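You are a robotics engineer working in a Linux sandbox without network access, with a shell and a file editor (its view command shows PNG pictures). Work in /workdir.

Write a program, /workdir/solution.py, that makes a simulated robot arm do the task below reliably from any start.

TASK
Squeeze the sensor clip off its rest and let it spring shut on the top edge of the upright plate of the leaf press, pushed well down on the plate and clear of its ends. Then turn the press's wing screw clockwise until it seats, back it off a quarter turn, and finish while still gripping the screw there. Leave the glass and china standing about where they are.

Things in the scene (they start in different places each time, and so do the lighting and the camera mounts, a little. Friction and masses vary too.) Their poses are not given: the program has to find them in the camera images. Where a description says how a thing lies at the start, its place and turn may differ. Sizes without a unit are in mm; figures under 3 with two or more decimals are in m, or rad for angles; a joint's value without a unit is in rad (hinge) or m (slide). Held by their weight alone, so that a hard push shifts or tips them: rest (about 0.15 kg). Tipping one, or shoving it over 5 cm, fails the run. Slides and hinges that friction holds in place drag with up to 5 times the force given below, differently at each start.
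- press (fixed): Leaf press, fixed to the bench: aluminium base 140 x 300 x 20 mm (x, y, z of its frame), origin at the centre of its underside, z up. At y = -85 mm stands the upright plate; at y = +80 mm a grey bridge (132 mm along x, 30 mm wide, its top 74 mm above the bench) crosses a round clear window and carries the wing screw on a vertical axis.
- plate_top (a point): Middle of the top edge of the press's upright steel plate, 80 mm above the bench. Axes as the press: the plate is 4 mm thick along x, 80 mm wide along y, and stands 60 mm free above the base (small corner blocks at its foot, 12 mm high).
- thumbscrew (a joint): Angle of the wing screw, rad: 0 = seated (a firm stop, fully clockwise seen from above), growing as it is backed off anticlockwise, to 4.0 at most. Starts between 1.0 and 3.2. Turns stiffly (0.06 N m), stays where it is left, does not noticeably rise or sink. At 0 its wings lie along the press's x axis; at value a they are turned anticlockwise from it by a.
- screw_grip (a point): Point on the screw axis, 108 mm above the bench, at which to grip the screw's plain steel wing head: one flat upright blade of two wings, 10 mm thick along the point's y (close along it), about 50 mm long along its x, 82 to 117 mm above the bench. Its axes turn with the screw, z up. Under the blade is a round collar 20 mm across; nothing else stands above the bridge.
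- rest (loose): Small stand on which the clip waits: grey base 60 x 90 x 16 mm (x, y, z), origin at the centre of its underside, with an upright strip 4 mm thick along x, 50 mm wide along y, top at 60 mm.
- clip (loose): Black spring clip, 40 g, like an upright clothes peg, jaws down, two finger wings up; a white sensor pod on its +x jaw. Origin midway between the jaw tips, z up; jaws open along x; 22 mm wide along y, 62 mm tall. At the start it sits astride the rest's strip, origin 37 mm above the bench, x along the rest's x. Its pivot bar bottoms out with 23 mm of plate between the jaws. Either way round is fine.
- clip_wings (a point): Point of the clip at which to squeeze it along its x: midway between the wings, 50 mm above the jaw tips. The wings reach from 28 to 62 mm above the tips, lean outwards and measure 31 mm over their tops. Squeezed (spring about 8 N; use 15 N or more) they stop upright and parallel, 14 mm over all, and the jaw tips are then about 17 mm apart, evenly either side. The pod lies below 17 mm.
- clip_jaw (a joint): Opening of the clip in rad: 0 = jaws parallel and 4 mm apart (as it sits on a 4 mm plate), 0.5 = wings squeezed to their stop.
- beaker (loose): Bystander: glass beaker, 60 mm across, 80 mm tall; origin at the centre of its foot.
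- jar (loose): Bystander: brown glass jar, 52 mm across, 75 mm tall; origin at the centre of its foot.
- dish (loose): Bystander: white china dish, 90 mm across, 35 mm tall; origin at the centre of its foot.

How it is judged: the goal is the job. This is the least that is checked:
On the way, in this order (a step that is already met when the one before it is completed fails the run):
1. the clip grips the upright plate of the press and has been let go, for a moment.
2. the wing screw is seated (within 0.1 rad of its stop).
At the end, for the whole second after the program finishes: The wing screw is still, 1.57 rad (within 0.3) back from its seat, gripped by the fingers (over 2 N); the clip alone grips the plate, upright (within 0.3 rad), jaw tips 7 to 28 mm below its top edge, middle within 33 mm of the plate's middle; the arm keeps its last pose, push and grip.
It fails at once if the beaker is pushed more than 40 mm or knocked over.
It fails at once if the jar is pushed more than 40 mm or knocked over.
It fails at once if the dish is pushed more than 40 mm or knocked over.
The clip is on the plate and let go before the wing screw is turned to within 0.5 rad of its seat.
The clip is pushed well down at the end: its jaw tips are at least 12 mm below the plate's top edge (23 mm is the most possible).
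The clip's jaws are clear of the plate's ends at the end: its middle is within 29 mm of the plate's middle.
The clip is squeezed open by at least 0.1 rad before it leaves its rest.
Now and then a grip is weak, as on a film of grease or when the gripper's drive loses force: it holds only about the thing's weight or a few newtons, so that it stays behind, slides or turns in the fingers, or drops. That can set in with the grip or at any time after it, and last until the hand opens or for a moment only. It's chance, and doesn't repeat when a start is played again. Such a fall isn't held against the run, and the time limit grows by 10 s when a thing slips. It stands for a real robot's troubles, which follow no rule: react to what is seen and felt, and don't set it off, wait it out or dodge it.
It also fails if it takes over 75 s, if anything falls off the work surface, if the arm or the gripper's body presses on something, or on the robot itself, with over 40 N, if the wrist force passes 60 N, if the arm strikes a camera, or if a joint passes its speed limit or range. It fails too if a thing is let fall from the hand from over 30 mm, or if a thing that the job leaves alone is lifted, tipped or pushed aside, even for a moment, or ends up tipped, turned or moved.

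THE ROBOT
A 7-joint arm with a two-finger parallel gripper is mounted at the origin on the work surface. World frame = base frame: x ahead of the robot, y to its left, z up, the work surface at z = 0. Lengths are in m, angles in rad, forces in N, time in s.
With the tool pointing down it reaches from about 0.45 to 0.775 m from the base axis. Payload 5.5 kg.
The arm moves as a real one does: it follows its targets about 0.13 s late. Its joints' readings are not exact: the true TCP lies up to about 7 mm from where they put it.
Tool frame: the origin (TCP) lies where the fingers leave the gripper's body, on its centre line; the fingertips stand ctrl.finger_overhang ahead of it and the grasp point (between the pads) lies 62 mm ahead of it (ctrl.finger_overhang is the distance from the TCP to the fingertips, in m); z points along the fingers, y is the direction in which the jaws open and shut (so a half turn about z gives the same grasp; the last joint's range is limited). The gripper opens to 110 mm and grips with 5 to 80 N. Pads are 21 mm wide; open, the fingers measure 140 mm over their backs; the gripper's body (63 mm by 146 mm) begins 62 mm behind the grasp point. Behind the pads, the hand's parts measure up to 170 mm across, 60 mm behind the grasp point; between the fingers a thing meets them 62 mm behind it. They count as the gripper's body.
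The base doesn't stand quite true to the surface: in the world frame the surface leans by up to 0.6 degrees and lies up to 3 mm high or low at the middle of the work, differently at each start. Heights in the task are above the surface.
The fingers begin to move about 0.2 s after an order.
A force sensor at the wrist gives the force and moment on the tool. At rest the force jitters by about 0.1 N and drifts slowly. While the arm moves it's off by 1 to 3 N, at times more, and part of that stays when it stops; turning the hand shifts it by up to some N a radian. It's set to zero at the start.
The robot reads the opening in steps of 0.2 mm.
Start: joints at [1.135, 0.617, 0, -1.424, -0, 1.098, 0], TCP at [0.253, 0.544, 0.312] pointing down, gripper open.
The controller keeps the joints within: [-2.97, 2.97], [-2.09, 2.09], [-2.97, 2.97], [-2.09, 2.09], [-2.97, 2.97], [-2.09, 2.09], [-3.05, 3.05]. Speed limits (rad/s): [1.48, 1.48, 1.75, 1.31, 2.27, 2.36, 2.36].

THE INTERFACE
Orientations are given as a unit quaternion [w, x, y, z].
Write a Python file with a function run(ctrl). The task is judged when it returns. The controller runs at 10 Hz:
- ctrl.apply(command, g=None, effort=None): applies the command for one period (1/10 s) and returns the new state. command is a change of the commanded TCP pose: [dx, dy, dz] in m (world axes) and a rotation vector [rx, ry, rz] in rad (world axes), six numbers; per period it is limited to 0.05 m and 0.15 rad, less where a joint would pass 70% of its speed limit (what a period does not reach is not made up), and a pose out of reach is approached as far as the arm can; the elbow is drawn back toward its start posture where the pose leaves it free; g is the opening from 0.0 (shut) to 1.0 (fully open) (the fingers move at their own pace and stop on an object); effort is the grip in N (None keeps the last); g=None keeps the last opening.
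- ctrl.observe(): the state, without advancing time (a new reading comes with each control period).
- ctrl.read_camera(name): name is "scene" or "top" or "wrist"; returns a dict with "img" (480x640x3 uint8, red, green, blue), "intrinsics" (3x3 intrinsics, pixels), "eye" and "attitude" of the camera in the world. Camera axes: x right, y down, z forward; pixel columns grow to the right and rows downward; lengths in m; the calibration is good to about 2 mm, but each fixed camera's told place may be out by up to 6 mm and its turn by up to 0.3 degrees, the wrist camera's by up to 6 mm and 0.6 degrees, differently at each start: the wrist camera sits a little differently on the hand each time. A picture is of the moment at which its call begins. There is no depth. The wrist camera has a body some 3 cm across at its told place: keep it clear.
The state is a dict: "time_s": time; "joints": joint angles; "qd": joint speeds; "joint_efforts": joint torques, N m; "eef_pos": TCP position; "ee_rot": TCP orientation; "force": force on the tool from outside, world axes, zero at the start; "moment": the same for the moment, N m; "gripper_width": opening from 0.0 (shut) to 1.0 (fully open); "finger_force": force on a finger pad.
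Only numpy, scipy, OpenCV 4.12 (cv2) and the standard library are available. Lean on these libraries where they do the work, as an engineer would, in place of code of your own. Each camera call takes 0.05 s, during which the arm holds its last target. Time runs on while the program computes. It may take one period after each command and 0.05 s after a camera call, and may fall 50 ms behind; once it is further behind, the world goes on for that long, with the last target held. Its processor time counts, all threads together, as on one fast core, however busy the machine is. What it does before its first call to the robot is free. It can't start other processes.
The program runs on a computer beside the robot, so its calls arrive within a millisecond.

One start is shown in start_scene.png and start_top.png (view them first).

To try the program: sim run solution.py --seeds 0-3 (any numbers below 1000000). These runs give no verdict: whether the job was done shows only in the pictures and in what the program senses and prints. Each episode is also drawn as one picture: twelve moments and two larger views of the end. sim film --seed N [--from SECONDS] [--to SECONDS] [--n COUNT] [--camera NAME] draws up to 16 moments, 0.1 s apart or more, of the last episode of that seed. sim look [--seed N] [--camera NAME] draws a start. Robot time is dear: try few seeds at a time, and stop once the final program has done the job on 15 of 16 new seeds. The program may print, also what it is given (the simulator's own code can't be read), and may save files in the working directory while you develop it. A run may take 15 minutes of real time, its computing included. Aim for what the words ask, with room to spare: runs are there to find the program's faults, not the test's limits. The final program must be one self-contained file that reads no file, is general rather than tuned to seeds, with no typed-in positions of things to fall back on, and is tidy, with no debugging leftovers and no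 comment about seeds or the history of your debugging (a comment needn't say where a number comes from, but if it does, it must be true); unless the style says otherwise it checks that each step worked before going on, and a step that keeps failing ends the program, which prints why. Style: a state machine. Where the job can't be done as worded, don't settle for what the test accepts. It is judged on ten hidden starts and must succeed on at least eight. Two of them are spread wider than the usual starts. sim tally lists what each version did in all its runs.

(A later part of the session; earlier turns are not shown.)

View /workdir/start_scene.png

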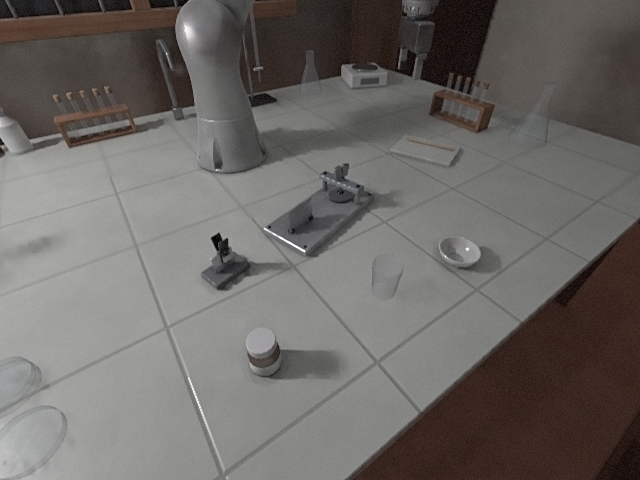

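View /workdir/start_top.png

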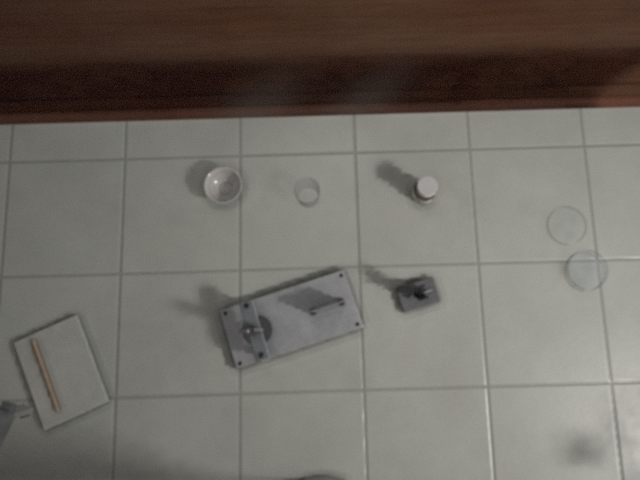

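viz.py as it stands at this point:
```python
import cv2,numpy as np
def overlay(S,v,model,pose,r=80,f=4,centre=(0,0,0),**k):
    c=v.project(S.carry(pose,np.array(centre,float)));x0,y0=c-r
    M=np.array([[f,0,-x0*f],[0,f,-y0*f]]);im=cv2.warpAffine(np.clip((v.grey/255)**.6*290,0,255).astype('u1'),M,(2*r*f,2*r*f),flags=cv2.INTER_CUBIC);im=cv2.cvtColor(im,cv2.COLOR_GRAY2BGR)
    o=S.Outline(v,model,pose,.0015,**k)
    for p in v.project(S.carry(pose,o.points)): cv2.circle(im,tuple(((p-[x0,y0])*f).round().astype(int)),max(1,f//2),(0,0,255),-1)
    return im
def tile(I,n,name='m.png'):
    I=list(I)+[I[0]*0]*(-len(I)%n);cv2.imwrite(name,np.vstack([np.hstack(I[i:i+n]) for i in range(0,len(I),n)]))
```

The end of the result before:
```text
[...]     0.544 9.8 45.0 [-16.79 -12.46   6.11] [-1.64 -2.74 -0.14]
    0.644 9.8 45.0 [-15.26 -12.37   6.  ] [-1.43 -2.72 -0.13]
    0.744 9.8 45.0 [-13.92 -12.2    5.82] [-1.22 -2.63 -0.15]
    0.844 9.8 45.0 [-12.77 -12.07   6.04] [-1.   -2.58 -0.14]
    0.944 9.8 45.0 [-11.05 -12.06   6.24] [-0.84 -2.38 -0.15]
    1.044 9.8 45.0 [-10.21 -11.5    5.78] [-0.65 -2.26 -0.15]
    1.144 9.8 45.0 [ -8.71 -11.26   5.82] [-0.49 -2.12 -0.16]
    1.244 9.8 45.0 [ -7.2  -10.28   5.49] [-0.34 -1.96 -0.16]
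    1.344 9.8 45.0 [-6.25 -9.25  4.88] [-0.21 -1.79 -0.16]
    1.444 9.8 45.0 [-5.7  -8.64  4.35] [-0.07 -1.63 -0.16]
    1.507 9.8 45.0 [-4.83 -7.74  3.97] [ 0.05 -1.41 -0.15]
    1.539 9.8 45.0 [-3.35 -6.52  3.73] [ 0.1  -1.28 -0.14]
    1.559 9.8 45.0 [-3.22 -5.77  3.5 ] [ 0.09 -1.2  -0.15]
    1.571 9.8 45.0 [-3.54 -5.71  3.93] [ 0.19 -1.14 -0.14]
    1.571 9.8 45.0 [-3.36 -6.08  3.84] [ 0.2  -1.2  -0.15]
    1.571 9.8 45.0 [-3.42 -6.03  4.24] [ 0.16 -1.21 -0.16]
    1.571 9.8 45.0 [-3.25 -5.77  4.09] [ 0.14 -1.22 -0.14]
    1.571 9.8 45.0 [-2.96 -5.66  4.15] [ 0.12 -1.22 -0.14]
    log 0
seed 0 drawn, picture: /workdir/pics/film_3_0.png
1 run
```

View /workdir/pics/film_3_0.png

```bash
cd /workdir; cat > show.py <<'E'
import pickle,sys,cv2,numpy as np
from viz import tile
np.set_printoptions(precision=2,suppress=True,linewidth=170)
I,L=pickle.load(open(f'd/r{sys.argv[1]}.pkl','rb'))
J=[]
a,b=(float(sys.argv[2]),float(sys.argv[3])) if len(sys.argv)>2 else (0,999)
for c in I:
  if a<=c['s']['time_s']<=b:
    im=c['img'][:,:,::-1].copy();cv2.putText(im,f"{c['s']['time_s']:.1f}",(5,25),0,.8,(0,0,255),2);J.append(im)
if J: tile(J[:16],4 if len(J)>9 else 3)
if len(sys.argv)>4:
  for s in L:
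    if a<=s['time_s']<=b: print(f"{s['time_s']:.2f} w{s['gripper_width']*110:.1f} ff{s['finger_force']:.1f}",np.array(s['eef_pos'])*1e3,np.array(s['force']),np.array(s['moment']))
E
python3 show.py 0 10.5 18.5 1; python3 show.py 0
```

View /workdir/m.png

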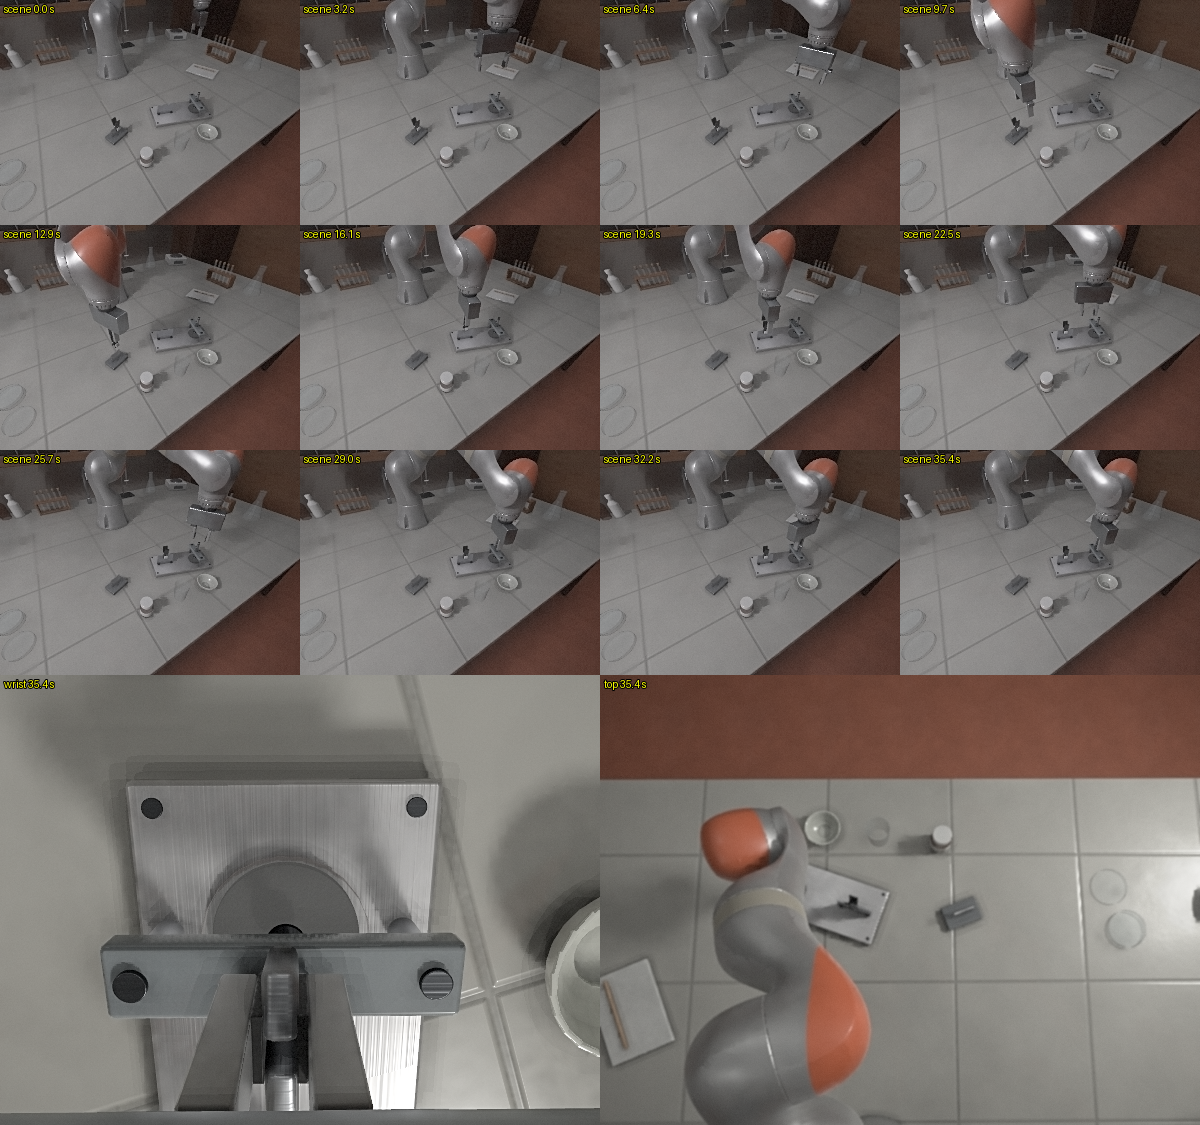

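```text
10.56 w70.0 ff0.0 [ 585.53 -212.76  188.71] [ 1.14 -6.35  0.21] [-0.2  -0.04  0.07]
10.71 w70.0 ff0.0 [ 585.56 -212.78  188.38] [ 1.32 -6.59  0.45] [-0.21 -0.05  0.06]
10.81 w70.0 ff0.0 [ 585.61 -212.8   186.4 ] [ 1.18 -6.78  0.72] [-0.21 -0.03  0.06]
10.91 w58.3 ff0.0 [ 585.68 -212.84  182.22] [ 1.92 -6.72  0.52] [-0.2  -0.05  0.07]
11.01 w56.3 ff0.0 [ 585.74 -212.89  176.06] [ 1.38 -6.63  0.1 ] [-0.22 -0.03  0.06]
11.11 w56.1 ff0.0 [ 585.81 -212.94  169.26] [ 1.18 -6.85 -0.21] [-0.22 -0.05  0.06]
11.21 w55.9 ff0.0 [ 585.89 -212.99  162.35] [ 1.14 -6.05 -0.3 ] [-0.23 -0.04  0.08]
11.31 w55.9 ff0.0 [ 585.94 -213.03  155.72] [ 1.17 -6.77 -0.37] [-0.22 -0.03  0.06]
11.41 w55.9 ff0.0 [ 585.97 -213.06  150.76] [ 1.6  -6.99 -0.8 ] [-0.24 -0.05  0.06]
11.51 w55.9 ff0.0 [ 585.99 -213.07  148.  ] [ 1.44 -6.51 -0.92] [-0.24 -0.03  0.07]
11.61 w55.9 ff0.0 [ 586.03 -213.09  147.21] [ 1.23 -6.54 -0.16] [-0.22 -0.05  0.05]
11.71 w55.9 ff0.0 [ 586.05 -213.1   147.07] [ 1.33 -6.42  0.2 ] [-0.23 -0.05  0.07]
11.81 w55.9 ff0.0 [ 586.06 -213.09  147.04] [ 1.41 -6.44 -0.05] [-0.22 -0.03  0.05]
11.91 w30.2 ff3.6 [ 586.06 -213.1   147.03] [ 1.77 -6.17  3.5 ] [-0.15 -0.22  0.08]
12.01 w13.3 ff30.0 [ 586.29 -213.2   147.38] [ 1.34 -6.92  8.39] [-0.27 -0.03  0.05]
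12.11 w13.3 ff30.0 [ 586.29 -213.2   147.38] [ 1.37 -6.82  8.73] [-0.28 -0.03  0.06]
12.26 w13.3 ff30.0 [ 586.17 -213.15  147.74] [ 1.45 -6.17 -1.41] [-0.23 -0.03  0.06]
12.36 w13.3 ff30.0 [ 585.99 -213.06  150.62] [ 1.61 -6.28 -1.69] [-0.21 -0.04  0.05]
12.46 w13.3 ff30.0 [ 585.99 -213.07  157.12] [ 0.89 -6.15 -1.21] [-0.23 -0.05  0.06]
12.56 w13.3 ff30.0 [ 586.05 -213.1   166.73] [ 1.37 -5.93 -0.75] [-0.24 -0.05  0.06]
12.66 w13.3 ff30.0 [ 586.09 -213.12  177.34] [ 1.65 -6.59 -0.1 ] [-0.23 -0.06  0.07]
12.76 w13.3 ff30.0 [ 586.1  -213.12  188.13] [ 1.17 -6.55 -0.19] [-0.23 -0.02  0.08]
12.86 w13.3 ff30.0 [ 586.14 -213.13  198.46] [ 1.14 -6.59 -0.02] [-0.23 -0.05  0.06]
12.96 w13.3 ff30.0 [ 586.15 -213.13  206.2 ] [ 1.62 -6.63  0.76] [-0.22 -0.06  0.06]
13.06 w13.3 ff30.0 [ 586.14 -213.12  210.51] [ 1.48 -6.5   0.32] [-0.23 -0.06  0.05]
13.16 w13.3 ff30.0 [ 586.1  -213.1   211.73] [ 1.37 -6.6  -0.18] [-0.23 -0.04  0.07]
13.26 w13.3 ff30.0 [ 586.07 -213.09  211.96] [ 1.55 -6.5  -0.44] [-0.23 -0.05  0.07]
13.41 w13.3 ff30.0 [ 586.11 -211.85  212.  ] [ 1.29 -8.44 -0.6 ] [-0.35 -0.03  0.06]
13.51 w13.3 ff30.0 [ 586.58 -203.9   211.97] [ 1.05 -8.42 -0.53] [-0.38 -0.02  0.07]
13.61 w13.3 ff30.0 [ 587.77 -187.05  211.96] [ 0.88 -8.77 -0.8 ] [-0.38 -0.02  0.06]
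13.71 w13.3 ff30.0 [ 589.48 -162.17  211.95] [ 0.39 -7.4  -0.51] [-0.27 -0.03  0.07]
13.81 w13.3 ff30.0 [ 591.26 -134.75  211.94] [-0.19 -7.54 -0.12] [-0.25 -0.01  0.06]
13.91 w13.3 ff30.0 [ 593.02 -106.91  211.93] [ 0.05 -7.62 -0.15] [-0.25 -0.03  0.06]
14.01 w13.3 ff30.0 [594.78 -78.99 211.91] [-0.3  -7.26  0.37] [-0.23 -0.    0.07]
14.11 w13.3 ff30.0 [596.56 -51.07 211.89] [-0.02 -6.92  0.29] [-0.23  0.    0.07]
14.21 w13.3 ff30.0 [598.34 -23.15 211.87] [ 0.13 -7.13  0.04] [-0.23  0.02  0.05]
14.31 w13.3 ff30.0 [599.99   3.58 211.84] [-0.66 -4.92 -0.04] [-0.13  0.02  0.07]
14.41 w13.3 ff30.0 [601.12  23.59 211.82] [-0.3  -5.12 -0.43] [-0.08  0.04  0.05]
14.51 w13.3 ff30.0 [601.7   34.72 211.81] [-0.8  -4.58  0.21] [-0.08  0.03  0.06]
14.61 w13.3 ff30.0 [601.85  37.86 211.8 ] [-0.98 -6.82 -0.4 ] [-0.2   0.04  0.06]
14.71 w13.3 ff30.0 [601.9   38.37 211.81] [-0.88 -7.04 -0.46] [-0.24  0.03  0.06]
14.81 w13.3 ff30.0 [601.9   38.49 211.82] [-0.77 -7.05 -0.5 ] [-0.24  0.03  0.07]
14.91 w13.3 ff30.0 [601.9   38.51 211.82] [-1.1  -7.03 -0.58] [-0.24  0.02  0.06]
15.01 w13.3 ff30.0 [601.9   38.51 211.82] [-1.21 -7.12 -0.38] [-0.22  0.05  0.08]
15.11 w13.3 ff30.0 [601.9   38.51 211.82] [-0.8  -7.07 -0.78] [-0.24  0.03  0.07]
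15.21 w13.3 ff30.0 [601.9   38.51 211.82] [-1.07 -7.21 -0.69] [-0.23  0.04  0.06]
15.41 w13.3 ff30.0 [601.9   38.53 211.52] [-0.87 -7.4   0.23] [-0.22  0.03  0.08]
15.51 w13.3 ff30.0 [601.73  38.66 209.63] [-1.   -7.35  0.04] [-0.26  0.04  0.06]
15.61 w13.3 ff30.0 [601.34  38.92 205.96] [-0.88 -7.3  -0.29] [-0.22  0.03  0.05]
15.71 w13.3 ff30.0 [600.9   39.19 202.  ] [-0.72 -6.89 -0.39] [-0.22  0.04  0.05]
15.81 w13.3 ff30.0 [600.64  39.36 199.34] [-1.13 -7.31 -0.53] [-0.21  0.05  0.05]
15.91 w13.3 ff30.0 [600.59  39.41 197.56] [-1.03 -6.68 -0.38] [-0.23  0.05  0.06]
16.01 w13.3 ff30.0 [600.6   39.42 195.19] [-1.15 -6.97  0.2 ] [-0.22  0.04  0.06]
16.11 w13.3 ff30.0 [600.59  39.42 191.87] [-1.03 -7.18 -0.33] [-0.23  0.04  0.06]
16.21 w13.3 ff30.0 [600.58  39.42 188.23] [-1.07 -7.41 -0.53] [-0.22  0.03  0.06]
16.31 w13.3 ff30.0 [600.58  39.42 184.53] [-1.08 -7.6  -0.26] [-0.23  0.04  0.05]
16.41 w13.3 ff30.0 [600.58  39.42 180.82] [-1.31 -7.36 -0.15] [-0.21  0.03  0.06]
16.51 w13.3 ff30.0 [600.56  39.42 177.27] [-0.97 -6.88 -0.53] [-0.24  0.03  0.06]
16.61 w13.3 ff30.0 [600.55  39.42 174.62] [-0.86 -7.03 -0.89] [-0.23  0.03  0.06]
16.71 w13.3 ff30.0 [600.54  39.42 173.14] [-0.91 -6.88 -0.53] [-0.23  0.06  0.05]
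16.81 w13.3 ff30.0 [600.55  39.43 172.72] [-1.28 -6.81 -0.62] [-0.24  0.04  0.07]
16.91 w13.3 ff30.0 [600.56  39.42 172.64] [-0.85 -7.11 -0.34] [-0.23  0.03  0.06]
17.01 w13.3 ff30.0 [600.57  39.42 172.63] [-0.93 -7.08 -0.4 ] [-0.23  0.04  0.07]
17.11 w13.3 ff30.0 [600.57  39.43 172.62] [-1.08 -7.01 -0.3 ] [-0.22  0.03  0.08]
17.21 w13.3 ff30.0 [600.57  39.42 172.62] [-0.83 -7.06 -0.56] [-0.22  0.04  0.06]
17.31 w13.3 ff30.0 [600.57  39.43 172.63] [-1.18 -7.12 -0.56] [-0.23  0.03  0.06]
17.41 w13.3 ff30.0 [600.57  39.42 172.62] [-0.78 -7.01 -0.54] [-0.24  0.05  0.06]
17.51 w13.3 ff30.0 [600.57  39.43 172.6 ] [-0.98 -7.32 -0.44] [-0.22  0.03  0.05]
17.61 w13.3 ff30.0 [600.58  39.42 172.44] [-1.21 -6.74 -0.31] [-0.23  0.02  0.05]
17.71 w13.3 ff30.0 [600.58  39.43 172.09] [-1.32 -7.27 -0.5 ] [-0.22  0.03  0.07]
17.81 w13.3 ff30.0 [600.57  39.43 171.58] [-1.09 -6.95 -0.56] [-0.22  0.05  0.05]
17.91 w13.3 ff30.0 [600.57  39.42 171.03] [-1.15 -6.94 -0.57] [-0.23  0.03  0.07]
18.01 w13.3 ff30.0 [600.57  39.42 170.46] [-1.09 -7.1  -0.21] [-0.23  0.04  0.06]
18.11 w13.3 ff30.0 [600.57  39.43 169.88] [-0.98 -6.98 -0.4 ] [-0.22  0.03  0.05]
18.21 w13.3 ff30.0 [600.57  39.42 169.31] [-1.34 -7.06 -0.57] [-0.22  0.04  0.07]
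18.31 w13.3 ff30.0 [600.63  39.42 168.86] [-2.37 -7.43  9.64] [-0.22  0.28  0.07]
18.41 w13.3 ff30.0 [600.78  39.44 168.8 ] [-2.66 -7.27 13.04] [-0.21  0.41  0.06]
```

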